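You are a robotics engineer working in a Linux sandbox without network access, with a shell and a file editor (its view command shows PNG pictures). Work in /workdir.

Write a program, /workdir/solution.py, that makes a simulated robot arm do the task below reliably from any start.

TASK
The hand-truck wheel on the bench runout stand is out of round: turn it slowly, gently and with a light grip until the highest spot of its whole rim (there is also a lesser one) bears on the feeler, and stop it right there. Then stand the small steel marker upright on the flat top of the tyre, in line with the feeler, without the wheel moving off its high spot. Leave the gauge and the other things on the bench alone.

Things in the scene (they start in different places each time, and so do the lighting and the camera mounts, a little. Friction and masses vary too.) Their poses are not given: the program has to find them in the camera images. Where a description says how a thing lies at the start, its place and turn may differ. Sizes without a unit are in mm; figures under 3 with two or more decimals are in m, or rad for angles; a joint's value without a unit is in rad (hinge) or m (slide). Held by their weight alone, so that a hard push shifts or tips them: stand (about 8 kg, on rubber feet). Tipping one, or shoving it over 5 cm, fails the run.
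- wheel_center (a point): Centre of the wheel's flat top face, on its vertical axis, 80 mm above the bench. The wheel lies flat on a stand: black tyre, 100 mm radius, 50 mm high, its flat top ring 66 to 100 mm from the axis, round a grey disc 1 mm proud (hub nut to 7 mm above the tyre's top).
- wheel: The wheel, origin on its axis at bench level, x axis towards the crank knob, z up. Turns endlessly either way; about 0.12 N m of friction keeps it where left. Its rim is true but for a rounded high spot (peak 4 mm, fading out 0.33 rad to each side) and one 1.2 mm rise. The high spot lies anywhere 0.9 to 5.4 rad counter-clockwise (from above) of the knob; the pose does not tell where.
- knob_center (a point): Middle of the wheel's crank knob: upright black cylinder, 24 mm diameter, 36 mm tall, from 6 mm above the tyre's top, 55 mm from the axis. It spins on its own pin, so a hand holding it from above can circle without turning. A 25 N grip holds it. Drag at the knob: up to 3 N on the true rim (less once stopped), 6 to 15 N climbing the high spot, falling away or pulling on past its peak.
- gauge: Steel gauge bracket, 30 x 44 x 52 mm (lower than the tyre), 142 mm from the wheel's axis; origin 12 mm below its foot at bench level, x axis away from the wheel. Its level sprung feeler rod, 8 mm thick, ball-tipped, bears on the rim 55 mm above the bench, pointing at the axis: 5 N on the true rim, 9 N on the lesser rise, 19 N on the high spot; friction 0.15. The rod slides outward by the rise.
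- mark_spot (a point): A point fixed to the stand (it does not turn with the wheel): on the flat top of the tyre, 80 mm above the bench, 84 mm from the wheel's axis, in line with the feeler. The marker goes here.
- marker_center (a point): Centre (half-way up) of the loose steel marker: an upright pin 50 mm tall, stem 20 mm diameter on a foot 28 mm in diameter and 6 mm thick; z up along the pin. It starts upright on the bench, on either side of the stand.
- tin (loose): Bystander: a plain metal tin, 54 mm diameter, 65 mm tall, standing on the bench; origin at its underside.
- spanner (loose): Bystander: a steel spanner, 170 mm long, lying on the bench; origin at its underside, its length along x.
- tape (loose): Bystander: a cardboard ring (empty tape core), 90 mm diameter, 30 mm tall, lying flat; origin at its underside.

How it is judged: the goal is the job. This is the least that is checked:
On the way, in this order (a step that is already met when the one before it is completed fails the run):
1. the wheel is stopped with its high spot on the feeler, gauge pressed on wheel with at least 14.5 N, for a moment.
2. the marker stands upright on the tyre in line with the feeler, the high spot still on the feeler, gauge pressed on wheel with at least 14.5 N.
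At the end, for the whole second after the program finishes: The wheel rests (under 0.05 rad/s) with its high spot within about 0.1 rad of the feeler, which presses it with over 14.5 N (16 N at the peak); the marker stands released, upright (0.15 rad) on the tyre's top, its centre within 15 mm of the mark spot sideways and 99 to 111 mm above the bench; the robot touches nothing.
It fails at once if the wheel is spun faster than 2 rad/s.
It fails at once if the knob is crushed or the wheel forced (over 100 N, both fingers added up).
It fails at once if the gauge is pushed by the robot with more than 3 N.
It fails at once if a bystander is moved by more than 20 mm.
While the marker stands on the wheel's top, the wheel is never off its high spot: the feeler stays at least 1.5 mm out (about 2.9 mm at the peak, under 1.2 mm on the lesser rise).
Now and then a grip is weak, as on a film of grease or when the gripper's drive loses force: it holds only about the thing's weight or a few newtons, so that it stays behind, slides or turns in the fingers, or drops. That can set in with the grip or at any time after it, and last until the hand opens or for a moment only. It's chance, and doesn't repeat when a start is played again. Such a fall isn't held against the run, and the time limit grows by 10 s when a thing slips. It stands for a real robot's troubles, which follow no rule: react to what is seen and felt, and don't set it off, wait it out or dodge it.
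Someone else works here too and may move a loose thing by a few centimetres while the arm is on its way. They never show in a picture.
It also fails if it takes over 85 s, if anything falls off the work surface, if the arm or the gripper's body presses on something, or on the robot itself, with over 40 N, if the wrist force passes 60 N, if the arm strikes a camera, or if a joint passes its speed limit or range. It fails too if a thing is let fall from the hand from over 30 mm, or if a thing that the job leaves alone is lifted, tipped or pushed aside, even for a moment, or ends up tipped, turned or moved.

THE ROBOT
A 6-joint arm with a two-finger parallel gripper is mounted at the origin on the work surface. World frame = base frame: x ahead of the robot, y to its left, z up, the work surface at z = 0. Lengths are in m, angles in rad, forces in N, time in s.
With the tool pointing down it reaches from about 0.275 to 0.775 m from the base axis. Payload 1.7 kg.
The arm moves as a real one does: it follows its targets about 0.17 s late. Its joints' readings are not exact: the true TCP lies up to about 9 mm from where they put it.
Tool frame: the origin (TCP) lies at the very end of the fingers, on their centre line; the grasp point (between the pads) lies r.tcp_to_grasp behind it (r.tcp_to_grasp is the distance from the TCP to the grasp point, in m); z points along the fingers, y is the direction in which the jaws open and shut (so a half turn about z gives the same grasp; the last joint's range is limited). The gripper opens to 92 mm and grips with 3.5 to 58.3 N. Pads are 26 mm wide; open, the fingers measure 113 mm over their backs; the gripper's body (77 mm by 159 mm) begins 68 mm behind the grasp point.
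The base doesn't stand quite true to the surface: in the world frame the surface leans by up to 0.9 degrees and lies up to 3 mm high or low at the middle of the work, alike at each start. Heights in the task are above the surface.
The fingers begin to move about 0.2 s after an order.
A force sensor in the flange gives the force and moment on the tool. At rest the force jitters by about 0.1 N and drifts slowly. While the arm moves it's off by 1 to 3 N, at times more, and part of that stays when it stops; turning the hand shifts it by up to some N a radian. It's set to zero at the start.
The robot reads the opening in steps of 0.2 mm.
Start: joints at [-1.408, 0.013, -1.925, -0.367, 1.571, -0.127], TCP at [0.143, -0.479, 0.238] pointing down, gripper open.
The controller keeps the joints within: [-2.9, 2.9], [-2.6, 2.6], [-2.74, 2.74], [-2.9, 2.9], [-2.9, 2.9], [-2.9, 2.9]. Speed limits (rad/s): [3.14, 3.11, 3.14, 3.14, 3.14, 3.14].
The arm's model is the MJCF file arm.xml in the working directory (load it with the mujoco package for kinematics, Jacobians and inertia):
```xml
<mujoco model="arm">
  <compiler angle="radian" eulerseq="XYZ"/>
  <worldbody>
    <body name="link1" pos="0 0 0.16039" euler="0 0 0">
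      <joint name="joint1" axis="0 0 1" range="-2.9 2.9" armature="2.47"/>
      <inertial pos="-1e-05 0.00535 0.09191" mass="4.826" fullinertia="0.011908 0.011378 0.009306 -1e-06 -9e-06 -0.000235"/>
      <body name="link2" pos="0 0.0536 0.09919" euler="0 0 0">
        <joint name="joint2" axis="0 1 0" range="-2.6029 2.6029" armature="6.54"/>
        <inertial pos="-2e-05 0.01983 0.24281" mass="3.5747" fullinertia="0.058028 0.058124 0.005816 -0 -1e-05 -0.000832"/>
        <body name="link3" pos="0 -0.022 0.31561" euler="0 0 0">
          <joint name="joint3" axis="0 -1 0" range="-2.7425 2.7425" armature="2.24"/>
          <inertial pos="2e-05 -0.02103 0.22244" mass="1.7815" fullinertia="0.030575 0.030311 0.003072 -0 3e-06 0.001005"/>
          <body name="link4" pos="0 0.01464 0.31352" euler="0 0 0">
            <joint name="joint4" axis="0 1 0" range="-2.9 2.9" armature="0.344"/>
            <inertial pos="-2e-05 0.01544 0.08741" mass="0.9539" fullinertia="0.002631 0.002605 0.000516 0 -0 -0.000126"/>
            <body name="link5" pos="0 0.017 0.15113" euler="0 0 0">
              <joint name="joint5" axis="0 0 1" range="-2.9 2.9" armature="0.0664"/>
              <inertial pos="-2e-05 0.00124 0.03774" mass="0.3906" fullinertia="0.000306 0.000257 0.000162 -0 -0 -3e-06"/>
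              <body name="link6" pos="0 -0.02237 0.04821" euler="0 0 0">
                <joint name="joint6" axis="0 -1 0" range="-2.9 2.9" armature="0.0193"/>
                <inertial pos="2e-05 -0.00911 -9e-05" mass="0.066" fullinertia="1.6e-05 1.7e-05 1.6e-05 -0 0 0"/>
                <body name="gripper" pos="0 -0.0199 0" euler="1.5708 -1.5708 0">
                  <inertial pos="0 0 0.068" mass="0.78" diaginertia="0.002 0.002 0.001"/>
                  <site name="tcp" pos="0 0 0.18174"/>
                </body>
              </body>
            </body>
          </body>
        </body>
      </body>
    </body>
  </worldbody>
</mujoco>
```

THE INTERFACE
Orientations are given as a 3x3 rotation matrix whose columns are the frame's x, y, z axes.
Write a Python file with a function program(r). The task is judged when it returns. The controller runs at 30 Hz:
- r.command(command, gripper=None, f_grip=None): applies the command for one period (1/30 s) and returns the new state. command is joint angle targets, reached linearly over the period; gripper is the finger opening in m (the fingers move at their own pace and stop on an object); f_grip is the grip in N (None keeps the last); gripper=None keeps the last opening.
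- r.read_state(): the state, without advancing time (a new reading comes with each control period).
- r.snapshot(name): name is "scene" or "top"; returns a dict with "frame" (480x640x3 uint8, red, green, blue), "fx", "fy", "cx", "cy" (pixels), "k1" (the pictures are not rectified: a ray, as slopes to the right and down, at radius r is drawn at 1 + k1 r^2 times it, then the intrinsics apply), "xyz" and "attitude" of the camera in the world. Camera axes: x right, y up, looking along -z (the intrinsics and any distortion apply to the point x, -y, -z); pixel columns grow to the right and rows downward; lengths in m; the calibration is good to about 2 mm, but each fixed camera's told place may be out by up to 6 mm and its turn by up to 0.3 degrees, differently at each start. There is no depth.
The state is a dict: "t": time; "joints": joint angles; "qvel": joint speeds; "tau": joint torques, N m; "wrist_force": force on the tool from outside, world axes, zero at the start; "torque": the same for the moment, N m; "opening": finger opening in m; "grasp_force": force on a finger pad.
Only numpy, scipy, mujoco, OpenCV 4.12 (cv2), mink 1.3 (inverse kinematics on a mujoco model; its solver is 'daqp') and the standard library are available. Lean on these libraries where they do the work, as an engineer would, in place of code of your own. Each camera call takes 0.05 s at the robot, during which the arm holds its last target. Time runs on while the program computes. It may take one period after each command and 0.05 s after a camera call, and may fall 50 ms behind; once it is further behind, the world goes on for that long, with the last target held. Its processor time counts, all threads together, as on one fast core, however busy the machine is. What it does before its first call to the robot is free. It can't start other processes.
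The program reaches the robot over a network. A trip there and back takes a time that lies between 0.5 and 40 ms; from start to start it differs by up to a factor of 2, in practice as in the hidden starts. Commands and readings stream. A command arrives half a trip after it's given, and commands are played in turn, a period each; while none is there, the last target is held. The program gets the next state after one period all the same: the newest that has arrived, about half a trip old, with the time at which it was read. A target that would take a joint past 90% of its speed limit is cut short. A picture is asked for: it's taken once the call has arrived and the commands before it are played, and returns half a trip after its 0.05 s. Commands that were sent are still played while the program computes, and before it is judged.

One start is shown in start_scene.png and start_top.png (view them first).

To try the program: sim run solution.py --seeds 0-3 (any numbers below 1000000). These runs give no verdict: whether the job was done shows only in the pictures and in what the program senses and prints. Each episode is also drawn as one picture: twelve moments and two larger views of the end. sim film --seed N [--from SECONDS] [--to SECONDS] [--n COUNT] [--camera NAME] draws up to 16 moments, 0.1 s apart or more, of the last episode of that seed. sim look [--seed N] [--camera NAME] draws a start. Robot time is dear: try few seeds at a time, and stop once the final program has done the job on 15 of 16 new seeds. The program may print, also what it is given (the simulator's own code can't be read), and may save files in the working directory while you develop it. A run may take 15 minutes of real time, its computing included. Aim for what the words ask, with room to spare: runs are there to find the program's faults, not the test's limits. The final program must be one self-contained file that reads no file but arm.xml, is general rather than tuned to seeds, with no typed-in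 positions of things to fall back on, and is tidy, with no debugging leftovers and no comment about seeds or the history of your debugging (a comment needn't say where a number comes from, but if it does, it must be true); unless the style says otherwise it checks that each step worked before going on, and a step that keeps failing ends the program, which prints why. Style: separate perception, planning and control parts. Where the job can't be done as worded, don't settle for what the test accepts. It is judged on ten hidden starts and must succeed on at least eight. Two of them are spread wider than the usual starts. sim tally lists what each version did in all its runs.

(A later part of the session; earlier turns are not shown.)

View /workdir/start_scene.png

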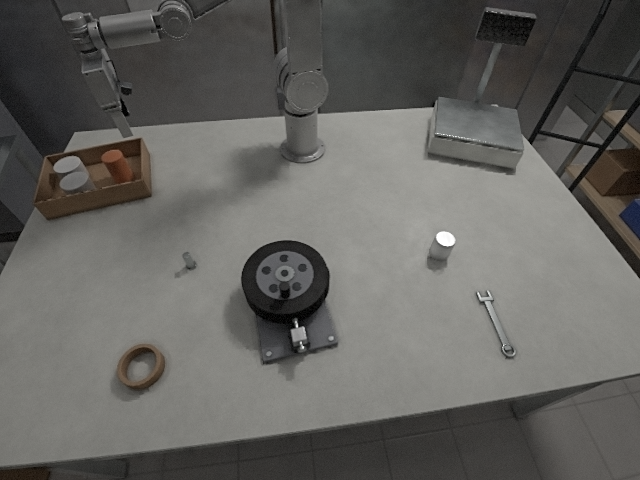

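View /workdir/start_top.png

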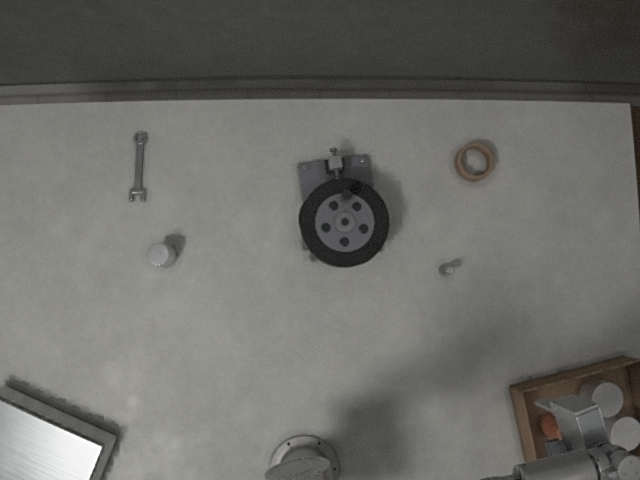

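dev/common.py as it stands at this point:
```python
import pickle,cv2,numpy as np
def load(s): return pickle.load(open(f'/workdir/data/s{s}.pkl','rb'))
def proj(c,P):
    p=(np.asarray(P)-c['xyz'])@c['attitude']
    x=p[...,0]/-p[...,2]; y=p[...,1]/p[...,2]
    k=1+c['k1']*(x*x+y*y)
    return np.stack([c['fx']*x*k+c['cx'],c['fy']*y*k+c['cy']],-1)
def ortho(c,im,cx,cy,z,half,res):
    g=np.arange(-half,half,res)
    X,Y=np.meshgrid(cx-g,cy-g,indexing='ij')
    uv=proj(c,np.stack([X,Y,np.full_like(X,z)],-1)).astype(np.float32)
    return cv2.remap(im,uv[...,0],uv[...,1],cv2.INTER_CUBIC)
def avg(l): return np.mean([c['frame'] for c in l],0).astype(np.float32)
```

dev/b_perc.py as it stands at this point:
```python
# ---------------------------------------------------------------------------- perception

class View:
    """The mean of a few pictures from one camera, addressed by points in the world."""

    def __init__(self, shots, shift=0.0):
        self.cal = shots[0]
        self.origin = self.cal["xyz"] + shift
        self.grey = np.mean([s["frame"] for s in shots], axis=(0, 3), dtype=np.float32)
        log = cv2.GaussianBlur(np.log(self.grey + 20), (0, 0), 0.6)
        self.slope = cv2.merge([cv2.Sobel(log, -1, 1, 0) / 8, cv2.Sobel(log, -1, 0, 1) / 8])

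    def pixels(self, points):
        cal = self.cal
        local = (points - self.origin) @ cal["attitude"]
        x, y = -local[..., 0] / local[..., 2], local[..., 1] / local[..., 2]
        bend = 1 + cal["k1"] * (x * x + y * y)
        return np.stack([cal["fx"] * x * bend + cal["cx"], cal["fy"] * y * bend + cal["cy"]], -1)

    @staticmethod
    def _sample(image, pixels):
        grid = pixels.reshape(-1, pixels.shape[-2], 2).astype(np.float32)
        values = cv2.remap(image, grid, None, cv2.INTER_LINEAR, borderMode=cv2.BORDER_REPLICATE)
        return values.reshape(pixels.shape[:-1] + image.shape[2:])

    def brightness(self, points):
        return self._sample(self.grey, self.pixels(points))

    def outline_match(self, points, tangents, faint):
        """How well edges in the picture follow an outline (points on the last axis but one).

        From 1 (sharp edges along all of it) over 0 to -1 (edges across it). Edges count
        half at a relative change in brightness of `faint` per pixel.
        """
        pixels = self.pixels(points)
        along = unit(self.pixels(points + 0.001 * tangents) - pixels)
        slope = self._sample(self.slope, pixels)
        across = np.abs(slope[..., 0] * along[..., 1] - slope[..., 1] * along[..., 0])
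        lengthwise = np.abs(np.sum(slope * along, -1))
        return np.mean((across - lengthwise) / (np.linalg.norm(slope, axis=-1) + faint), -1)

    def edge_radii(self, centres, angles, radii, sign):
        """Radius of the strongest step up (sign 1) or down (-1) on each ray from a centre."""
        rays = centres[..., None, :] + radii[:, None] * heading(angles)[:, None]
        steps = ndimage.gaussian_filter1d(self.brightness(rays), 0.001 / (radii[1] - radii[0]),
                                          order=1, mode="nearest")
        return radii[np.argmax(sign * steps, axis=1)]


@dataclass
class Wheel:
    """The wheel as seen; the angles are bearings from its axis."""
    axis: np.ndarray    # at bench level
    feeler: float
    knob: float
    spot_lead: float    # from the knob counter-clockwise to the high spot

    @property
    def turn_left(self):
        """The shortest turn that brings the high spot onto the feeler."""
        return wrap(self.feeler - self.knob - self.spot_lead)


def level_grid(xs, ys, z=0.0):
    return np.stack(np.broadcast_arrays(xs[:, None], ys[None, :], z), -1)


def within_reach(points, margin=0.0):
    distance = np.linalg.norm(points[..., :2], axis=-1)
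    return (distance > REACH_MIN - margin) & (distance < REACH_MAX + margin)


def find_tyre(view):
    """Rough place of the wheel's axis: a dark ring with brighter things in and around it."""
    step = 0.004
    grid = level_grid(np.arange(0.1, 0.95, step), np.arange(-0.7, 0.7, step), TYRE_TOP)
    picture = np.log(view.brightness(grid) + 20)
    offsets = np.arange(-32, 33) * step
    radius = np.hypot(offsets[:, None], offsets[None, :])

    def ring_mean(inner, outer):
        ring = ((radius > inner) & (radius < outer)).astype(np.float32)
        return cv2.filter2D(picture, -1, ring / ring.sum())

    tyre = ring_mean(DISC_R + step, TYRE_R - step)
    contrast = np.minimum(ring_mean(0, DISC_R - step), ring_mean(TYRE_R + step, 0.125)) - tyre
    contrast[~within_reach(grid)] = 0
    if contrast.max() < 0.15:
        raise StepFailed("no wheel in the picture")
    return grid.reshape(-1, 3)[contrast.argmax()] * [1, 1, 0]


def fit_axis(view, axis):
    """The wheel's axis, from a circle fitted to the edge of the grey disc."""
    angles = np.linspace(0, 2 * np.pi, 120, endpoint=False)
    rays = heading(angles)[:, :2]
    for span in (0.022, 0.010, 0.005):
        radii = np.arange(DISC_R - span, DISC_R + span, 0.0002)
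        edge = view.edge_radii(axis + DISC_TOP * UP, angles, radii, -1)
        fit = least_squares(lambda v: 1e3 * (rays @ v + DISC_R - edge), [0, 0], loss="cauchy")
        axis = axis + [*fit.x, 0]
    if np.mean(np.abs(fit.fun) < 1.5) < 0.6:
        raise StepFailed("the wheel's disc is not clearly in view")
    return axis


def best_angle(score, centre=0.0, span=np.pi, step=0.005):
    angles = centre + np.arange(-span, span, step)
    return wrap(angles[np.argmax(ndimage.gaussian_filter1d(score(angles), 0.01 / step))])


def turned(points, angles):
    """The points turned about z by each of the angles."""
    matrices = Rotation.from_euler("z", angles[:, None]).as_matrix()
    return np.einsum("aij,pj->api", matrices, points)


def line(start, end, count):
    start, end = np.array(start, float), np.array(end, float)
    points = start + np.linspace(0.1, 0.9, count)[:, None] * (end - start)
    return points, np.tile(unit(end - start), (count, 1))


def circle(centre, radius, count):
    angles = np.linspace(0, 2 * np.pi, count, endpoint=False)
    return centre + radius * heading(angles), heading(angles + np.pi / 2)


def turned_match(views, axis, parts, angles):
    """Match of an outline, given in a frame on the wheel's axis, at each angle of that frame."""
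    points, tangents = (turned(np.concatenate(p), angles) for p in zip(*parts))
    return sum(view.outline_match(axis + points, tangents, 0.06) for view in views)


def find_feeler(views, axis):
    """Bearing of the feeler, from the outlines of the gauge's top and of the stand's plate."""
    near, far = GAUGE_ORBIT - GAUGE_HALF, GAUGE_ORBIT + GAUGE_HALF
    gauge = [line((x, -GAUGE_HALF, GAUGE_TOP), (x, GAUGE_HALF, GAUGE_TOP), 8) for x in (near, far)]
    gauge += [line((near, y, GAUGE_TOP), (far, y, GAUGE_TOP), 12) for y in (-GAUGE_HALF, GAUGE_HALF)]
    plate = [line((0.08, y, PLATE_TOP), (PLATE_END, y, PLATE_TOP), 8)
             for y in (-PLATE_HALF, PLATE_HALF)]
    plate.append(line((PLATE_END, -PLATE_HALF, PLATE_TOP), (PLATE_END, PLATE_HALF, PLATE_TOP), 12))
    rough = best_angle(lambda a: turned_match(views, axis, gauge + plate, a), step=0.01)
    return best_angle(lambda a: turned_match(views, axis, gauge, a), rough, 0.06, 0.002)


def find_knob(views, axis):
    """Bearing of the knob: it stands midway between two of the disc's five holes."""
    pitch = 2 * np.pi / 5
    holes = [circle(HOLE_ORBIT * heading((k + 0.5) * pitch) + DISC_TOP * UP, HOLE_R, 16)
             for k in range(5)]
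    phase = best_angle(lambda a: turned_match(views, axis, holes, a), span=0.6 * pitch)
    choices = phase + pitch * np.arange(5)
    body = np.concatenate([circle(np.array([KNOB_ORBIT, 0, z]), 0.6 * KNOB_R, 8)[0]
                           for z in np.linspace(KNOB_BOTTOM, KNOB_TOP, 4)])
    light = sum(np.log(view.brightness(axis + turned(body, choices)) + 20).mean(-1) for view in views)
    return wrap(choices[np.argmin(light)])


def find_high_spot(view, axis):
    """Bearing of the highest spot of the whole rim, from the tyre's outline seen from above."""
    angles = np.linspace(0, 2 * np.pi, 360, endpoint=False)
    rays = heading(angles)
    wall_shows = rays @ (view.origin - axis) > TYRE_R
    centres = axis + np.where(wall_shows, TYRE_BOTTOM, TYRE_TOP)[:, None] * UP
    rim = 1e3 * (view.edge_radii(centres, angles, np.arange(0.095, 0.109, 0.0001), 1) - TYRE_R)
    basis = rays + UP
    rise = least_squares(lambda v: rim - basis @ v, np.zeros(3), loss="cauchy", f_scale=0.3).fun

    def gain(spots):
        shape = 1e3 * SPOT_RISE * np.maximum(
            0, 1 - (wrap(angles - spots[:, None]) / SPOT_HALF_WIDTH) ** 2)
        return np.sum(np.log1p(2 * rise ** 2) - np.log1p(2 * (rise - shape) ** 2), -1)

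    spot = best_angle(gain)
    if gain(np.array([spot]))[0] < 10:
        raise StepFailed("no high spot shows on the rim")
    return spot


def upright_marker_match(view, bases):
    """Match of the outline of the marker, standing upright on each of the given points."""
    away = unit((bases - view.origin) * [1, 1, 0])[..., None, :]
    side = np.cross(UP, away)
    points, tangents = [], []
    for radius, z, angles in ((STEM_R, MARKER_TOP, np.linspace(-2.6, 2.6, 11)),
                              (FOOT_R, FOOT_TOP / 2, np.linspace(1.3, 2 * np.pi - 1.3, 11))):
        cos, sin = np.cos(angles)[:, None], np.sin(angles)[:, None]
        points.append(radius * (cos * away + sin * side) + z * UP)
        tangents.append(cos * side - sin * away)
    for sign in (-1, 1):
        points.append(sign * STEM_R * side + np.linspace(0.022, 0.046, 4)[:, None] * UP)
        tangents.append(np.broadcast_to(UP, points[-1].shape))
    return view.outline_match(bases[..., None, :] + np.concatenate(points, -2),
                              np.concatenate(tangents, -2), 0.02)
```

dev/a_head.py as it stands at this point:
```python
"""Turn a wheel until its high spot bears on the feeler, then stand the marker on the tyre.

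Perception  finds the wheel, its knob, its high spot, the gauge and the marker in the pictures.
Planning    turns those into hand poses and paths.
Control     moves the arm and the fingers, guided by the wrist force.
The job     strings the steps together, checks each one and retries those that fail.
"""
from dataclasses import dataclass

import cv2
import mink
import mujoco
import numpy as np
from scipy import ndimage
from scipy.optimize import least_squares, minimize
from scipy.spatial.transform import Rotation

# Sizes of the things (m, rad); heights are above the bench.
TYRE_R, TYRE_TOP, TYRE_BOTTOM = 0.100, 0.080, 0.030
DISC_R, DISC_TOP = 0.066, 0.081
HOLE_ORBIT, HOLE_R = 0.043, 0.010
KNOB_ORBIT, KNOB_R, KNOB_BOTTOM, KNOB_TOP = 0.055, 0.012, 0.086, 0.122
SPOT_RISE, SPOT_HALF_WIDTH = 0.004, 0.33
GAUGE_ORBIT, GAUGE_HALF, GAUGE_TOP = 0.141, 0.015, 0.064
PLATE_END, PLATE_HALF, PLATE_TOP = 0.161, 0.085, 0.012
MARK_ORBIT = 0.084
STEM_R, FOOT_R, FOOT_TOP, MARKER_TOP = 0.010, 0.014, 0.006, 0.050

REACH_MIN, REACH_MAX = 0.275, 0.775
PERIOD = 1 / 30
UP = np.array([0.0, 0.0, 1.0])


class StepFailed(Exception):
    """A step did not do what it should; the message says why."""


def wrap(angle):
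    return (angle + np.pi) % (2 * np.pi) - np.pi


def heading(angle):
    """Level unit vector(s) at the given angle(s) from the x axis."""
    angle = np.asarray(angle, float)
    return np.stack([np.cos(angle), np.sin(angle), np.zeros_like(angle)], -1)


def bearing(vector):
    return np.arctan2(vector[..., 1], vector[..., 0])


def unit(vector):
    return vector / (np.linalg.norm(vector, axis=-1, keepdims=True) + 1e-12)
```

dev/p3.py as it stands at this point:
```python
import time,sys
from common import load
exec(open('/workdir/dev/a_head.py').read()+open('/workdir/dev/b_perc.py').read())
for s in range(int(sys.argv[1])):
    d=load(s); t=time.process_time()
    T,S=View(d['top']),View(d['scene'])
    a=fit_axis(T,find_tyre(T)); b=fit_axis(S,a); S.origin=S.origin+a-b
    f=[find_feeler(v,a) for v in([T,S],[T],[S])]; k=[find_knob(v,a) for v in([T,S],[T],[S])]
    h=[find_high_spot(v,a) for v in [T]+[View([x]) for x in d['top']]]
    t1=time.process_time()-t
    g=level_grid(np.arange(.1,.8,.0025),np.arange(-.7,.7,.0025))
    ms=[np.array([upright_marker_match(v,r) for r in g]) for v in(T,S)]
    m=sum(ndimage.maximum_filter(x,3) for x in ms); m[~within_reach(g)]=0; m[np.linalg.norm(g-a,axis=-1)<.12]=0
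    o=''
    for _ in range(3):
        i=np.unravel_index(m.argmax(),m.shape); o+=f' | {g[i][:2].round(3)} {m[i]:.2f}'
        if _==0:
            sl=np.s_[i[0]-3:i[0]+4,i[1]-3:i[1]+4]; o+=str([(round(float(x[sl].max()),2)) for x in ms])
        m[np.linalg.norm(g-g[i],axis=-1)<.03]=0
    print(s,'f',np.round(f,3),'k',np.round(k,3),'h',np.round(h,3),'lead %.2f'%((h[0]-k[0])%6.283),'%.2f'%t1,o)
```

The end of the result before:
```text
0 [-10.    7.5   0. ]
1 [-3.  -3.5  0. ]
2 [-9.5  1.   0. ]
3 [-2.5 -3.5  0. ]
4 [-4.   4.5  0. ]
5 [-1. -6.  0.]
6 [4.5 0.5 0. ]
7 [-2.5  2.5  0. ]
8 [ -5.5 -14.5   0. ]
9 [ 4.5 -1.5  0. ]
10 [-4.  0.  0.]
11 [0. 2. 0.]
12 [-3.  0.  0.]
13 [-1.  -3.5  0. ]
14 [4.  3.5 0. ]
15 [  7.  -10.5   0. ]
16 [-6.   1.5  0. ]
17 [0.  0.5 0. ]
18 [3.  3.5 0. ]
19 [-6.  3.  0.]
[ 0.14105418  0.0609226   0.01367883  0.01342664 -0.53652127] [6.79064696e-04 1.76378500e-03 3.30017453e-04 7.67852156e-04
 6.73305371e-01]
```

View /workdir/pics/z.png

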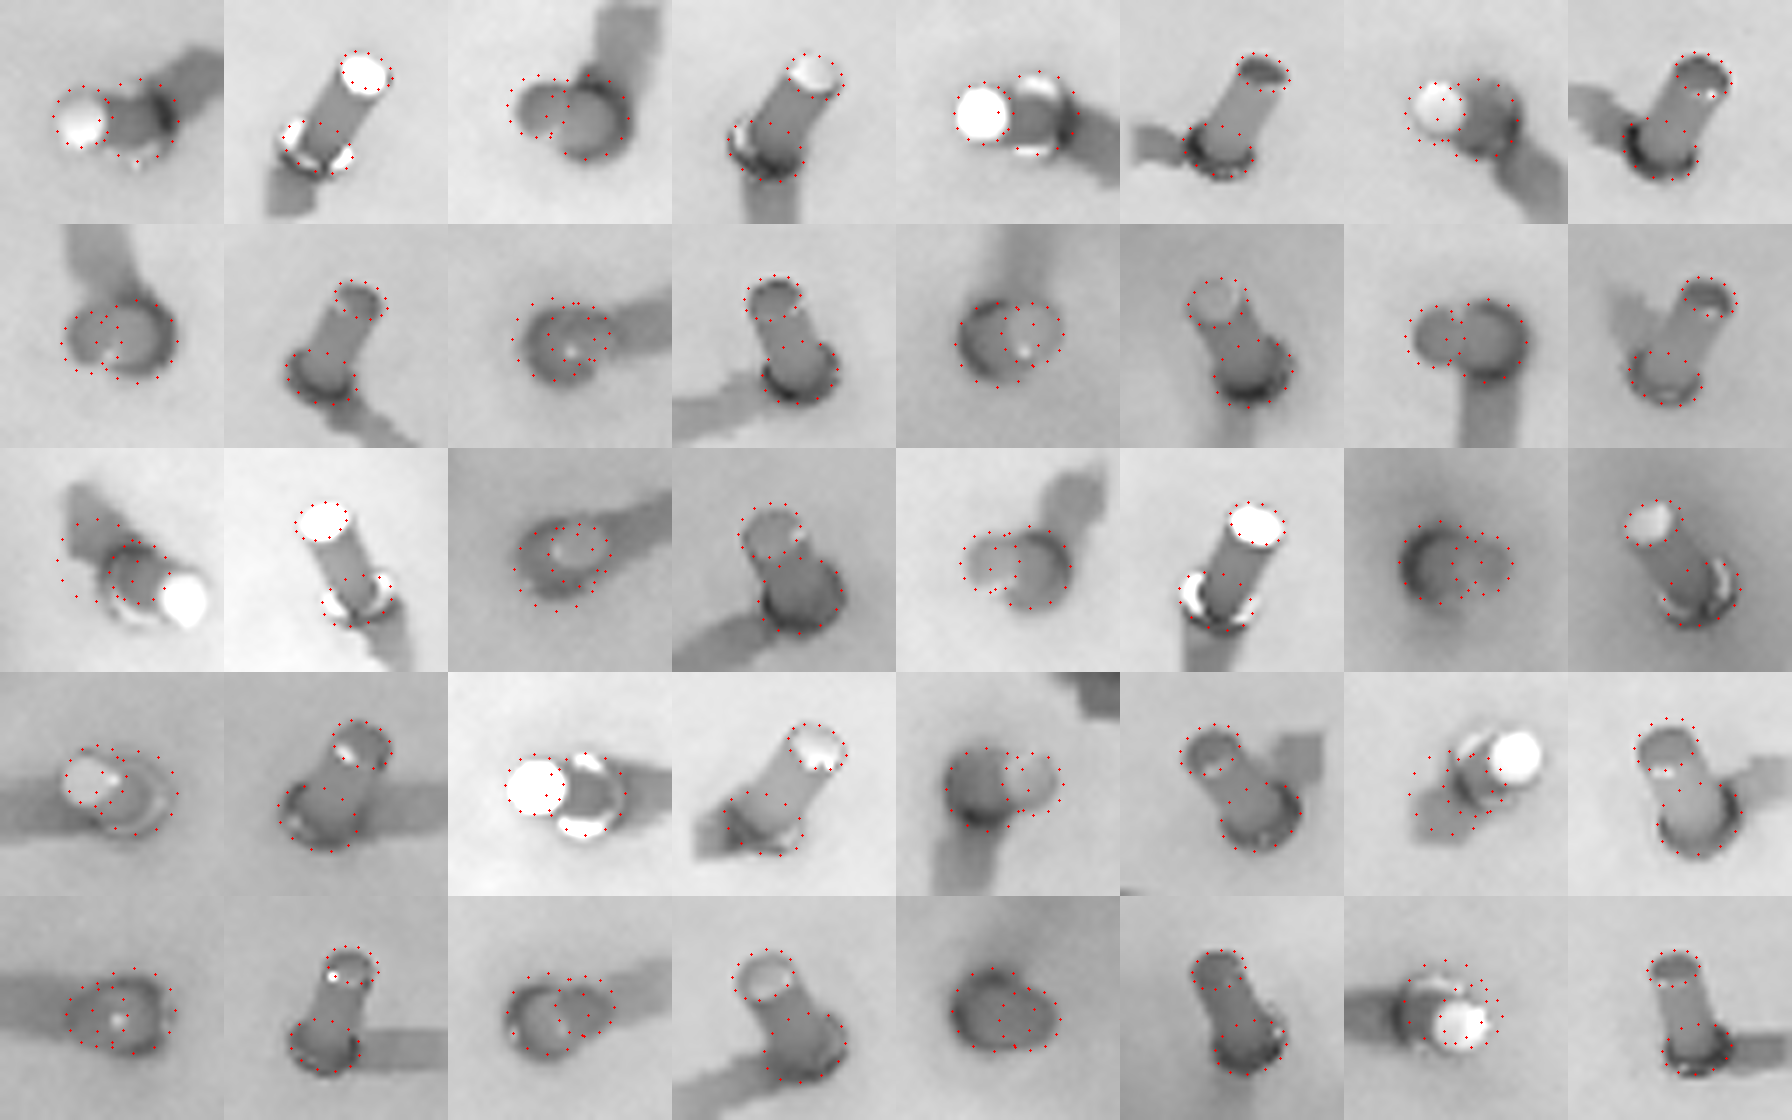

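```bash
cd /workdir/dev; cat > x1.py <<'E'
import pickle
def hand_down(yaw):
    y=heading(yaw); return np.column_stack([np.cross(y,-UP),y,-UP])
class Arm:
    def __init__(s,r):
        s.r=r; s.model=mujoco.MjModel.from_xml_path('arm.xml'); s.cfg=mink.Configuration(s.model); s.data=mujoco.MjData(s.model)
        s.task=mink.FrameTask('tcp','site',1.0,0.3); s.state=r.read_state(); s.cfg.update(s.state['joints'])
        s.pos,R=s.fk(); s.yaw=bearing(R[:,1]); s.log=[]; s.tag=''
    def fk(s):
        s.data.qpos[:]=s.state['joints']; mujoco.mj_kinematics(s.model,s.data)
        return s.data.site_xpos[0].copy(),s.data.site_xmat[0].reshape(3,3).copy()
    def step(s,pos=None,yaw=None,g=None,f=None):
        if pos is not None: s.pos=pos
        if yaw is not None: s.yaw=yaw
        s.task.set_target(mink.SE3.from_rotation_and_translation(mink.SO3.from_matrix(hand_down(s.yaw)),s.pos))
        for _ in range(2): s.cfg.integrate_inplace(mink.solve_ik(s.cfg,[s.task],1.0,'daqp',1e-9,limits=[]),1.0)
        s.state=s.r.command(s.cfg.q.copy(),g,f)
        s.log.append(dict(s.state,cmd=s.pos.copy(),tcp=s.fk()[0],tag=s.tag,g=g))
    def move(s,p,yaw,T):
        p0,y0=s.pos.copy(),s.yaw; n=int(T*30)
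        for i in range(1,n+1):
            u=i/n; u=u**3*(10-15*u+6*u*u); s.step(p0+u*(p-p0),y0+u*(yaw-y0))
    def hold(s,T,**k):
        F=[]
        for _ in range(int(T*30)): s.step(**k); F.append(s.state['wrist_force'])
        return np.mean(F[-5:],0)
def program(r):
    A=Arm(r)
    T,S=[View([r.snapshot(n) for _ in range(3)]) for n in('top','scene')]
    a=fit_axis(T,find_tyre(T)); b=fit_axis(S,a); m=(a+b)/2; T.origin=T.origin+m-a; S.origin=S.origin+m-b
    W=Wheel(m,find_feeler([T],m),find_knob([T,S],m),0); W.spot_lead=find_high_spot(T,m)-W.knob
    print(W,W.turn_left,a,b,A.yaw)
    k=m+KNOB_ORBIT*heading(W.knob)
    near=lambda y:A.yaw+wrap(2*(y-A.yaw))/2
    A.move(k+.16*UP,near(W.knob),2.5); A.hold(.3,g=.064); A.move(k+.102*UP,A.yaw,1.0)
    for yaw in(W.knob,W.knob+np.pi/2):
        A.tag='yaw';A.move(A.pos,near(yaw),1.0 if abs(near(yaw)-A.yaw)>.1 else .1)
        F0=A.hold(.5); A.tag='pinch'; y=heading(A.yaw); g=.064
        while g>.015:
            g-=.025/30; A.step(g=g,f=6)
            F=(A.state['wrist_force']-F0)@y
            if abs(F)>1.0 or A.state['grasp_force']>1: break
        w=A.state['opening']; off=np.sign(F)*-1*(w/2-KNOB_R)
        off=-off if False else off
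        A.hold(.4,g=w+.004)
        print('pinch',w,F,A.state['grasp_force'],off)
        A.move(A.pos+off*y*(-1 if SIGN else 1),A.yaw,.4)
        A.hold(.8,g=.015,f=10); print('closed',A.state['opening'],A.state['wrist_force']-F0)
        A.hold(.5,g=.064)
    print('offset',A.fk()[0]-k, A.pos-k)
    goal=W.knob+W.turn_left
    A.move(A.pos,near(goal+np.pi/2),1.0); F0=A.hold(.5); A.hold(1.0,g=.015,f=20)
    c=A.pos-KNOB_ORBIT*heading(W.knob); th=W.knob; dr=0; sg=np.sign(W.turn_left)
    for j,end in enumerate((goal+sg*.6,goal-sg*.6,goal)):
        A.tag=f'turn{j}'; v=0
        while abs(end-th)>1e-3:
            v=min(.45,v+1/30,np.sqrt(2*abs(end-th))); th+=np.clip(end-th,-v/30,v/30)
            F=A.state['wrist_force']-F0; e=heading(bearing(A.fk()[0]-c))
            c=c+(F@e)*e*.0003/30+UP*F[2]*.0002/30
            A.step(c+KNOB_ORBIT*heading(th)); A.log[-1].update(c=c.copy(),F=F)
        A.hold(.4)
    A.tag='rel';A.hold(.8,g=.06); print('force offset change',A.state['wrist_force']-F0,'centre',c-m)
    A.move(A.pos+.08*UP,A.yaw,.8); A.move(np.array([.3,-.33,.22]),A.yaw,1.5); A.hold(.4)
    sh={n:[r.snapshot(n) for _ in range(3)] for n in('top','scene')}
    T2,S2=View(sh['top'],m-a),View(sh['scene'],m-b)
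    print('after',fit_axis(T2,m)-m,wrap(find_knob([T2,S2],m)-goal))
    # height of the tyre by touch
    A.move(m+.07*heading(goal+np.pi)+.17*UP,A.yaw,1.5);A.hold(.1,g=0.0,f=10);A.move(A.pos-.075*UP,A.yaw,.8);F0=A.hold(.5);A.tag='touch'
    while (A.state['wrist_force']-F0)[2]<3 and A.pos[2]>.06: A.step(A.pos-.01/30*UP)
    print('tyre z',A.fk()[0][2]); A.hold(.3); A.move(A.pos+.08*UP,A.yaw,.8)
    pickle.dump(dict(log=A.log,goal=goal,sh=sh),open(f'data/x{int(m[0]*1e4)}.pkl','wb'))
SIGN=1
E
cat a_head.py b_perc.py x1.py > exp.py; cd ..; sim run dev/exp.py --seeds 1-3; ls data/x* pics
```

```text
seed 1: ran (40.47 s, 0.07 s of it while the program computed)
  peaks (forces smoothed over 0.04 s; joint_speed as a share of its limit): {'wrist_N': 23.37, 'joint_speed': 0.86}
  printed:
    Wheel(axis=array([ 0.50636578, -0.02839107,  0.        ]), feeler=np.float64(1.1384073464101157), knob=np.float64(0.9626548245743676), spot_lead=np.float64(-3.484247478164174)) -2.6231853071796642 [ 0.50099292 -0.02511971  0.        ] [ 0.51173863 -0.03166244  0.        ] -2.851809703025502
    pinch 0.028072 1.6727895405533832 0.0 -0.0020359999999999996
    closed 0.023716 [ 0.76248721 -1.03329402 -6.24989872]
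    pinch 0.029766 -5.048107276980072 0.0 0.002883
    closed 0.023716 [ 1.79630857  4.24801078 -0.50231457]
    offset [ 0.00115175 -0.00392023  0.10187951] [ 0.00120286 -0.00331815  0.102     ]
    force offset change [ 0.376023    1.75441868 -0.02862391] centre [ 0.00284862 -0.00581517  0.10090727]
    after [-2.00174069e-03  5.55288350e-05  0.00000000e+00] 0.10991118430782976
    tyre z 0.08509515344858828
seed 2: ran (38.38 s, 0.05 s of it while the program computed)
  peaks (forces smoothed over 0.04 s; joint_speed as a share of its limit): {'wrist_N': 38.56, 'joint_speed': 0.62}; upsets: ['stand was moved 19 mm at 2.5 s']
  printed:
    Wheel(axis=array([ 0.59726459, -0.10923908,  0.        ]), feeler=np.float64(-1.2875926535898325), knob=np.float64(-1.1906192982974666), spot_lead=np.float64(4.214026644707542)) 1.9721853071796787 [ 0.59938318 -0.11000935  0.        ] [ 0.595146   -0.10846881  0.        ] -2.8518007342830205
    pinch 0.060258 -1.6913358126539455 0.0 0.018129
    closed 0.02299 [ 1.54270114 -4.03873834 -3.46214203]
    pinch 0.0363 1.4665357105287158 0.0 -0.006149999999999999
    closed 0.023716 [-9.47271376 11.24692243  8.16664949]
    offset [ 0.01224132 -0.01420835  0.10178907] [ 0.01243828 -0.0145524   0.102     ]
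    force offset change [ 0.50357325 -0.61867153  0.56557179] centre [ 0.01101531 -0.02429798  0.1047679 ]
    after [-0.00059011 -0.00516122  0.        ] -0.4655482457437614
    tyre z 0.08362683866251469
seed 3: ran (37.82 s, 0.05 s of it while the program computed)
  peaks (forces smoothed over 0.04 s; joint_speed as a share of its limit): {'wrist_N': 30.78, 'joint_speed': 0.86}; upsets: ['stand was moved 25 mm at 2.0 s']
  printed:
    Wheel(axis=array([ 0.49745515, -0.13084038,  0.        ]), feeler=np.float64(0.11040734641013783), knob=np.float64(-0.25898223686155), spot_lead=np.float64(2.8523895832716346)) -2.482999999999947 [ 0.49577822 -0.13309661  0.        ] [ 0.49913208 -0.12858414  0.        ] -2.851794875703918
    pinch 0.052514 1.1178269828907748 0.0 -0.014256999999999999
    closed 0.015004 [-5.44385465 -5.88292387  2.02205298]
    pinch 0.06413 -0.05376437931951439 0.0 0.020065000000000003
    closed 0.022022 [-4.31384361  0.51135079 -0.52775474]
    offset [-0.01884534 -0.01541663  0.10231658] [-0.01892013 -0.01574468  0.102     ]
    force offset change [ 0.53071847 -1.07898621  0.02741903] centre [-0.01688316 -0.01667574  0.10316368]
    after [-0.01268229  0.021441    0.        ] 1.0713629385640298
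    tyre z 0.08388717476273025
seed 1 drawn, picture: /workdir/pics/film_25_1.png
seed 2 drawn, picture: /workdir/pics/film_25_2.png
seed 3 drawn, picture: /workdir/pics/film_25_3.png
3 run
data/x4974.pkl
data/x5063.pkl
data/x5972.pkl

pics:
all_scene.png
all_top.png
film_25_1.png
film_25_2.png
film_25_3.png
look_1.png
look_2.png
z.png
```

View /workdir/pics/film_25_3.png

```bash
cd /workdir; python -c "import matplotlib; print(matplotlib.__version__)"; cat > dev/plot.py <<'E'
import cv2,numpy as np
COL=[(200,0,0),(0,150,0),(0,0,220),(0,140,200),(150,0,150),(0,0,0)]
def plot(series,title='',W=900,H=330):
    im=np.full((H,W,3),255,np.uint8)
    xs=np.concatenate([s[0] for s in series]);ys=np.concatenate([s[1] for s in series])
    x0,x1,y0,y1=xs.min(),xs.max(),ys.min(),ys.max()+1e-9
    X=lambda x:50+(x-x0)/(x1-x0)*(W-60);Y=lambda y:H-20-(y-y0)/(y1-y0)*(H-40)
    def ticks(a,b):
        st=10**np.floor(np.log10((b-a)/6)); st*=[k for k in(1,2,5,10) if (b-a)/st/k<14][0]; return np.arange(np.ceil(a/st)*st,b,st)
    for t in ticks(x0,x1): cv2.line(im,(int(X(t)),0),(int(X(t)),H-20),(220,)*3);cv2.putText(im,'%g'%round(t,4),(int(X(t))-10,H-5),0,.4,(0,0,0))
    for t in ticks(y0,y1): cv2.line(im,(50,int(Y(t))),(W,int(Y(t))),(220,)*3);cv2.putText(im,'%g'%round(t,4),(2,int(Y(t))),0,.4,(0,0,0))
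    for (x,y),c in zip(series,COL*3): cv2.polylines(im,[np.stack([X(np.array(x)),Y(np.array(y))],1).astype(np.int32)],False,c,1,16)
    cv2.putText(im,title,(60,14),0,.5,(0,0,0));return im
E
cat > dev/a1.py <<'E'
import pickle,sys;from plot import *
d=pickle.load(open(sys.argv[1],'rb'));L=d['log']
g=lambda k,l=L:np.array([x[k] for x in l])
t=g('t');F=g('wrist_force');m=t<12.5
P=[plot([(t,F[:,i]) for i in range(3)],'F'),plot([(t[m],F[m,i]) for i in range(3)],'F'),plot([(t[m],g('opening')[m]*1e3),(t[m],g('grasp_force')[m])],'open'),plot([(t,1e3*(g('tcp')-g('cmd'))[:,i].clip(-.008,.008)) for i in range(3)],'err')]
a=[];b=[]
for j in range(3):
    l=[x for x in L if x['tag']==f'turn{j}' and 'c' in x];v=g('tcp',l)-g('c',l);th=np.arctan2(v[:,1],v[:,0]);f=g('F',l)
    x=np.unwrap((th-d['goal']+np.pi)%(2*np.pi)-np.pi)
    a.append((x,-f[:,0]*np.sin(th)+f[:,1]*np.cos(th)));b.append((x,f[:,0]*np.cos(th)+f[:,1]*np.sin(th)))
P+=[plot(a,'tan'),plot(b,'rad')]
cv2.imwrite('/workdir/pics/z.png',np.vstack([np.hstack(P[i:i+2]) for i in(0,2,4)]))
E
cd dev; python a1.py ../data/x5063.pkl
```

View /workdir/pics/z.png

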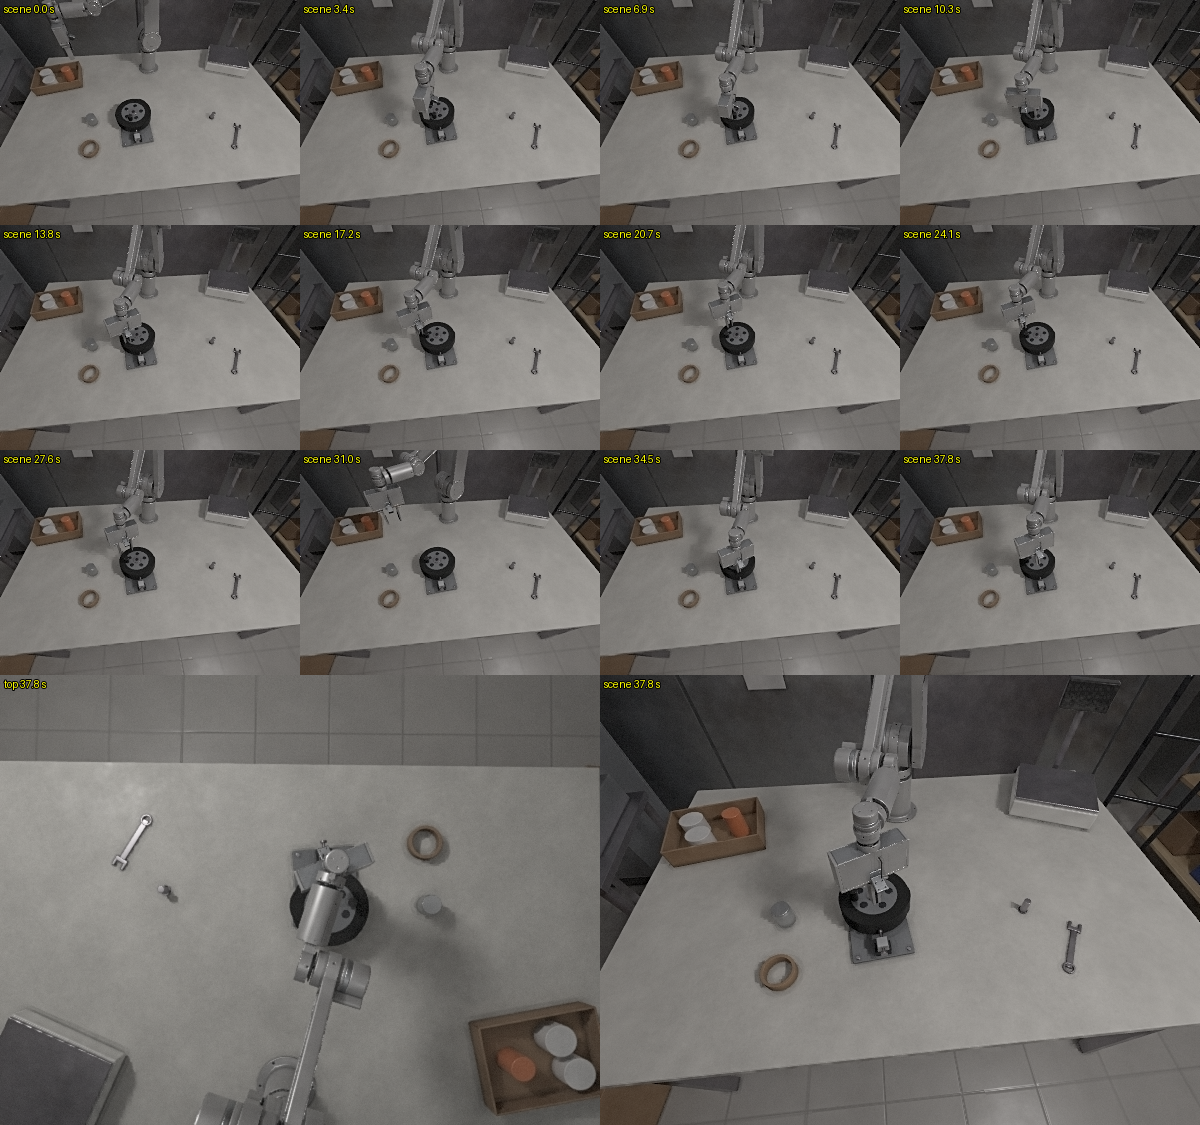

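```text
Traceback (most recent call last):
  File "<string>", line 1, in <module>
    import matplotlib; print(matplotlib.__version__)
    ^^^^^^^^^^^^^^^^^
ModuleNotFoundError: No module named 'matplotlib'
```

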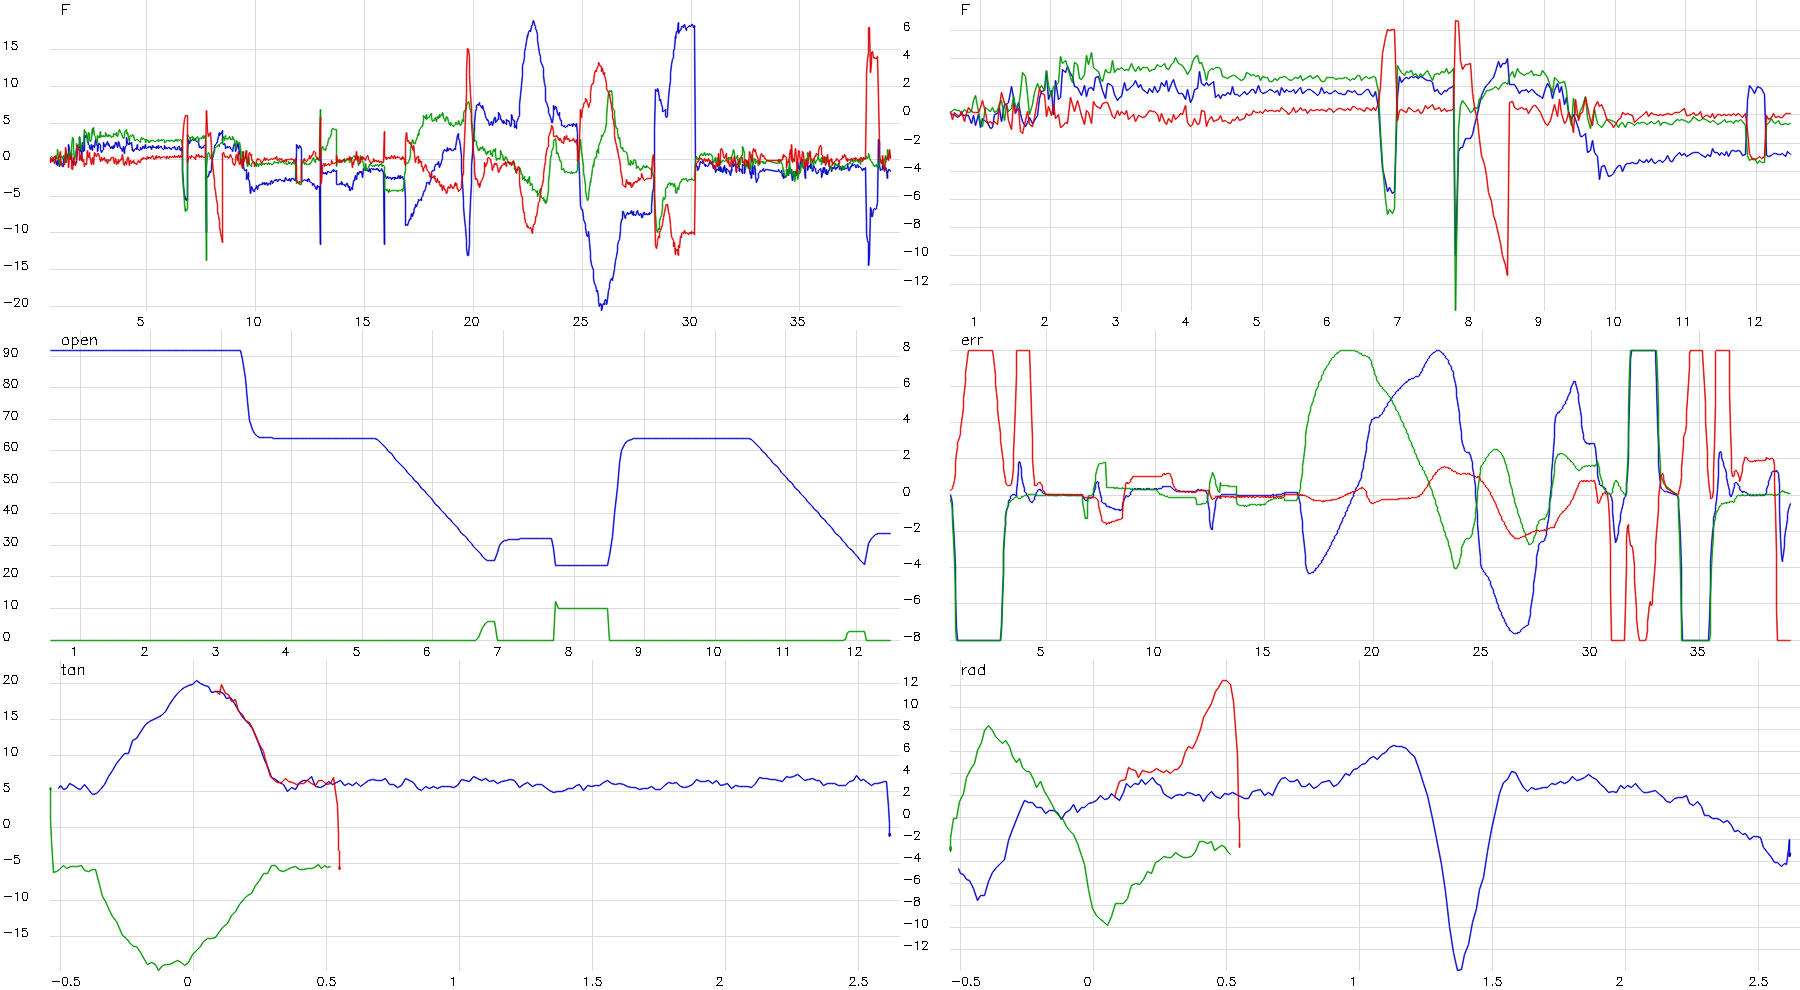

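```bash
cd /workdir/dev; python - <<'E'
s=open('b_perc.py').read()
s=s[:s.index('def upright_marker_match')]
s+='''def upright_match(view, bases, shape, grow=0.0):
    """Match of the outline of an upright round thing standing on each of the given points."""
    radius, foot, height = shape[0] + grow, shape[1] + grow, shape[2]
    away = unit((bases - view.origin) * [1, 1, 0])[..., None, :]
    side = np.cross(UP, away)
    points, tangents = [], []
    for size, z, angles in ((radius, height, np.linspace(-2.6, 2.6, 11)),
                            (foot, FOOT_TOP / 2, np.linspace(1.3, 2 * np.pi - 1.3, 11))):
        cos, sin = np.cos(angles)[:, None], np.sin(angles)[:, None]
        points.append(size * (cos * away + sin * side) + z * UP)
        tangents.append(cos * side - sin * away)
    for sign in (-1, 1):
        points.append(sign * radius * side + height * np.linspace(0.45, 0.9, 4)[:, None] * UP)
        tangents.append(np.broadcast_to(UP, points[-1].shape))
    return view.outline_match(bases[..., None, :] + np.concatenate(points, -2),
                              np.concatenate(tangents, -2), 0.02)


def clutter(view, centres, radius):
    """Share (0 to 1) of a ring in the picture around each point that has edges in it."""
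    size = radius * view.cal["fx"] / np.linalg.norm(centres - view.origin, axis=-1)
    ring = view.pixels(centres)[..., None, :] + size[..., None, None] * circle(0, 1, 32)[0][:, :2]
    return np.mean(np.linalg.norm(view.sample(view.slope, ring), axis=-1) > 0.025, -1)


def polish(score, start, steps):
    """Local maximum of a score near `start`, as (place, score)."""
    simplex = start + np.vstack([np.zeros(len(start)), np.diag(steps)])
    fit = minimize(lambda v: -score(v), start, method="Nelder-Mead",
                   options={"initial_simplex": simplex, "xatol": 2e-4, "fatol": 1e-3})
    return fit.x, -fit.fun


def peaks(points, scores, count, apart):
    """The best-scoring points, no two of them closer than `apart`."""
    points, scores = points.reshape(-1, 3), scores.ravel().copy()
    for _ in range(count):
        best = points[scores.argmax()]
        scores[np.linalg.norm(points - best, axis=1) < apart] = -np.inf
        yield best


def search_map(views, grid, wanted, shape):
    """Joint match of an upright shape over a grid, allowing the views to be a cell apart."""
    total = np.zeros(grid.shape[:2])
    for view in views:
        scores = np.full(grid.shape[:2], -1.0)
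        scores[wanted] = upright_match(view, grid[wanted], shape)
        total += ndimage.maximum_filter(scores, 3) / len(views)
    return total


def fit_marker(views, guess):
    """(base, score) of the upright marker near a guess; two views also give its height."""
    def score(base):
        prior = 0.01 * ((base[2] - guess[2]) / 0.004) ** 2
        return np.mean([upright_match(view, base, MARKER) for view in views]) - prior

    if len(views) == 1:
        place, value = polish(lambda v: score(np.append(v, guess[2])), guess[:2], [0.002] * 2)
        return np.append(place, guess[2]), value
    slanted = views[-1]
    base = fit_marker([slanted], guess)[0]
    ray = (slanted.origin - base) / (slanted.origin - base)[2]
    start = max((base + rise * ray for rise in np.arange(-0.008, 0.0085, 0.001)), key=score)
    return polish(score, start, [0.001] * 3)


def find_upright_marker(views, grid, wanted):
    """(base, score) of the likeliest upright marker that stands free on the wanted grid points."""
    found = []
    for guess in peaks(grid, search_map(views, grid, wanted, MARKER), 6, 0.015):
        base, score = fit_marker(views, guess)
        busy = np.mean([clutter(view, base + MARKER_TOP / 2 * UP, 0.04) for view in views])
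        found.append((base, score - 0.4 * busy))
    return sorted(found, key=lambda item: -item[1])


def on_stand(points, wheel, margin):
    local = (points - wheel.axis) @ Rotation.from_euler("z", wheel.feeler).as_matrix()
    on_plate = (np.abs(local[..., 1]) < PLATE_HALF + margin) & \\
               (local[..., 0] > 0) & (local[..., 0] < PLATE_END + margin)
    return on_plate | (np.linalg.norm(local[..., :2], axis=-1) < TYRE_R + margin)


def free_bench(views, wheel):
    """A grid over the bench, and which of its points could have something standing on them."""
    grid = level_grid(np.arange(0.1, REACH_MAX, 0.003), np.arange(-0.7, 0.7, 0.003))
    wanted = within_reach(grid, 0.03) & ~on_stand(grid, wheel, 0.01)
    for view in views:
        edges = np.linalg.norm(view.sample(view.slope, view.pixels(grid)), axis=-1) > 0.02
        wanted &= ndimage.maximum_filter(edges, 15)
    return grid, wanted


'''
s=s.replace('_sample','sample')
open('b_perc.py','w').write(s)
h=open('a_head.py').read()
h=h.replace('0.141, 0.015, 0.064','0.141, 0.014, 0.063').replace('''
REACH_MIN''','''# Upright round things: radius at the top, radius at the foot, height.
MARKER = (STEM_R, FOOT_R, MARKER_TOP)
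TIN = (0.027, 0.027, 0.065)
TAPE = (0.045, 0.045, 0.030)

REACH_MIN''',1)
open('a_head.py','w').write(h)
E
cat > p3.py <<'E'
import time,sys
from common import load
exec(open('/workdir/dev/a_head.py').read()+open('/workdir/dev/b_perc.py').read())
Z=[]
for s in range(int(sys.argv[1])):
    d=load(s)
    T,S=View(d['top']),View(d['scene'])
    a=fit_axis(T,find_tyre(T)); b=fit_axis(S,a); m=(a+b)/2; S.origin=S.origin+m-b;T.origin=T.origin+m-a
    W=Wheel(m,find_feeler([T],m),0,0); t=time.process_time()
    g,w=free_bench([T,S],W)
    f=find_upright_marker([T,S],g,w); t1=time.process_time()-t
    o=''
    for sh in(TIN,TAPE):
        mm=search_map([T,S],g,w,sh); o+=str([(p[:2].round(2).tolist(),round(float(mm[(g==p).all(-1)][0]),2)) for p in peaks(g,mm,2,.06)])
    Z.append([*(f[0][0]-m)])
    print(s,'%.2f %.2f'%(t1,time.process_time()-t-t1),*[f'{b.round(4)} {v:.2f}' for b,v in f[:2]],o)
Z=np.array(Z);A=np.c_[Z[:,:2],np.ones(len(Z))];c=np.linalg.lstsq(A,Z[:,2])[0];print(c,np.std(A@c-Z[:,2]))
E
python p3.py 20
python - <<'E'
import pickle,numpy as np
for f in('x5063','x5972'):
  L=pickle.load(open(f'../data/{f}.pkl','rb'))['log'];l=[x for x in L if x['tag'].startswith('turn')][::12]
  print([(round(x['opening']*1e3,1),round(x['grasp_force']),round(float(np.linalg.norm(x['wrist_force'][:2])))) for x in l])
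E
```

```text
0 1.47 0.55 [0.4654 0.4639 0.0041] 0.27 [0.4629 0.4719 0.0034] 0.24 [([0.5, -0.28], 0.41), ([0.66, -0.44], 0.36)][([0.66, -0.45], 0.57), ([0.11, -0.62], 0.25)]
1 0.78 0.64 [ 0.5333  0.3978 -0.0011] 0.35 [ 7.439e-01  2.916e-01 -2.000e-04] 0.20 [([0.45, -0.32], 0.47), ([0.67, -0.39], 0.35)][([0.68, -0.41], 0.59), ([0.45, -0.33], 0.28)]
2 0.74 0.60 [0.4268 0.4326 0.005 ] 0.38 [0.4232 0.4135 0.004 ] 0.18 [([0.45, -0.35], 0.49), ([0.65, -0.4], 0.34)][([0.64, -0.42], 0.61), ([0.1, -0.62], 0.28)]
3 1.18 0.70 [0.5223 0.3343 0.0016] 0.43 [0.5915 0.4559 0.0041] 0.18 [([0.49, -0.38], 0.49), ([0.67, -0.35], 0.35)][([0.66, -0.37], 0.67), ([0.49, -0.39], 0.32)]
4 0.69 0.81 [0.4602 0.3532 0.0054] 0.45 [ 0.5382 -0.0857  0.0006] 0.16 [([0.46, -0.33], 0.41), ([0.7, -0.39], 0.31)][([0.7, -0.4], 0.41), ([0.16, -0.55], 0.27)]
5 0.64 0.69 [ 0.4961 -0.2697 -0.001 ] 0.47 [ 0.5052 -0.302  -0.0025] 0.16 [([0.52, 0.33], 0.47), ([0.69, -0.38], 0.39)][([0.68, -0.4], 0.58), ([0.15, 0.68], 0.28)]
6 1.11 0.76 [ 0.5368 -0.3304 -0.0036] 0.45 [0.5012 0.2713 0.0044] 0.09 [([0.47, 0.27], 0.45), ([0.66, -0.36], 0.39)][([0.66, -0.38], 0.64), ([0.58, -0.21], 0.25)]
7 0.71 1.09 [0.4475 0.4127 0.0026] 0.55 [ 5.148e-01 -5.520e-02  3.000e-04] 0.14 [([0.38, -0.32], 0.5), ([0.68, -0.38], 0.36)][([0.67, -0.4], 0.69), ([0.11, -0.63], 0.27)]
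8 0.89 0.74 [ 0.3452 -0.4075 -0.0006] 0.25 [ 0.3451 -0.4075 -0.0006] 0.25 [([0.45, 0.3], 0.43), ([0.65, -0.43], 0.35)][([0.64, -0.45], 0.69), ([0.1, -0.56], 0.23)]
9 0.67 0.68 [ 0.5863 -0.2433 -0.0051] 0.49 [0.7185 0.3261 0.0042] 0.32 [([0.49, 0.3], 0.46), ([0.68, -0.4], 0.36)][([0.68, -0.4], 0.57), ([0.5, 0.27], 0.26)]
10 0.84 0.64 [0.5011 0.3075 0.0047] 0.33 [ 0.1825 -0.4928  0.0048] 0.10 [([0.45, -0.32], 0.49), ([0.12, -0.63], 0.28)][([0.68, -0.42], 0.32), ([0.1, -0.62], 0.26)]
11 1.28 0.90 [ 4.466e-01 -4.128e-01  4.000e-04] 0.36 [0.6843 0.3697 0.    ] 0.20 [([0.46, 0.28], 0.4), ([0.65, -0.39], 0.39)][([0.64, -0.41], 0.65), ([0.46, 0.28], 0.3)]
12 0.80 1.58 [0.5973 0.3224 0.0021] 0.42 [0.6733 0.354  0.0018] 0.28 [([0.47, -0.36], 0.42), ([0.46, -0.3], 0.28)][([0.71, -0.37], 0.34), ([0.62, 0.33], 0.25)]
13 0.53 0.56 [0.5616 0.4259 0.0045] 0.34 [ 0.5583  0.427  -0.0022] 0.32 [([0.49, -0.36], 0.4), ([0.64, -0.33], 0.37)][([0.63, -0.34], 0.58), ([0.5, -0.38], 0.28)]
14 0.79 0.57 [ 0.5227 -0.4163 -0.0019] 0.37 [6.138e-01 4.390e-01 6.000e-04] 0.20 [([0.45, 0.31], 0.6), ([0.6, -0.48], 0.36)][([0.6, -0.48], 0.66), ([0.43, 0.32], 0.3)]
15 0.75 0.76 [ 5.410e-01 -2.641e-01 -4.000e-04] 0.44 [ 0.7392  0.3199 -0.0026] 0.28 [([0.48, 0.33], 0.54), ([0.62, -0.4], 0.33)][([0.61, -0.41], 0.64), ([0.46, 0.34], 0.31)]
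16 0.95 0.79 [0.4005 0.2718 0.0049] 0.48 [ 0.4025  0.2969 -0.0014] 0.16 [([0.52, -0.27], 0.45), ([0.58, -0.38], 0.34)][([0.59, -0.38], 0.62), ([0.51, -0.24], 0.27)]
17 0.70 0.65 [ 5.300e-01 -3.377e-01  1.000e-04] 0.52 [ 0.5033 -0.0622 -0.0023] 0.13 [([0.43, 0.32], 0.48), ([0.57, -0.08], 0.3)][([0.15, 0.68], 0.28), ([0.43, 0.29], 0.25)]
18 1.24 0.89 [ 0.3869 -0.344  -0.004 ] 0.54 [ 0.3868 -0.3442 -0.0037] 0.53 [([0.46, 0.3], 0.49), ([0.68, -0.37], 0.38)][([0.67, -0.37], 0.54), ([0.18, -0.53], 0.25)]
19 0.76 0.97 [ 0.3321 -0.2572 -0.002 ] 0.41 [ 0.3366 -0.2374 -0.    ] 0.29 [([0.63, -0.41], 0.35), ([0.5, 0.3], 0.3)][([0.63, -0.42], 0.66), ([0.16, -0.53], 0.23)]
[-9.23240684e-03  6.78974580e-03 -4.85633693e-06] 0.0019687507980205264
[(23.5, 20, 5), (23.5, 20, 9), (23.5, 20, 7), (23.5, 20, 7), (23.5, 20, 6), (23.5, 20, 6), (23.5, 20, 5), (23.5, 20, 6), (23.5, 20, 14), (23.5, 20, 7), (23.5, 20, 7), (23.5, 20, 5), (23.5, 20, 6), (23.5, 20, 5), (23.5, 20, 6), (23.5, 20, 17), (23.5, 20, 18), (23.5, 20, 11), (23.5, 20, 8), (23.5, 20, 5), (23.5, 20, 5), (23.5, 20, 7), (23.5, 20, 11), (23.5, 20, 18), (23.5, 20, 20), (23.5, 20, 16), (23.5, 20, 7), (23.5, 20, 8), (23.5, 20, 8), (23.5, 20, 8), (23.5, 20, 13), (23.5, 20, 7), (23.5, 20, 17), (23.5, 20, 19)]
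[(23.5, 20, 12), (23.5, 20, 12), (23.5, 20, 17), (23.5, 20, 12), (23.5, 20, 8), (23.5, 20, 15), (23.5, 20, 23), (23.5, 20, 24), (23.5, 20, 23), (23.5, 20, 17), (23.5, 20, 8), (23.5, 20, 14), (23.5, 20, 6), (23.5, 20, 11), (23.5, 20, 26), (23.5, 20, 23), (23.5, 20, 23), (23.5, 20, 22), (23.5, 20, 23), (23.5, 20, 10), (23.5, 20, 35), (23.5, 20, 35), (23.5, 20, 33), (23.5, 20, 35), (23.5, 20, 34), (23.5, 20, 33), (23.5, 20, 29), (23.5, 20, 20), (23.5, 20, 19), (23.5, 20, 19), (23.5, 20, 18)]
```

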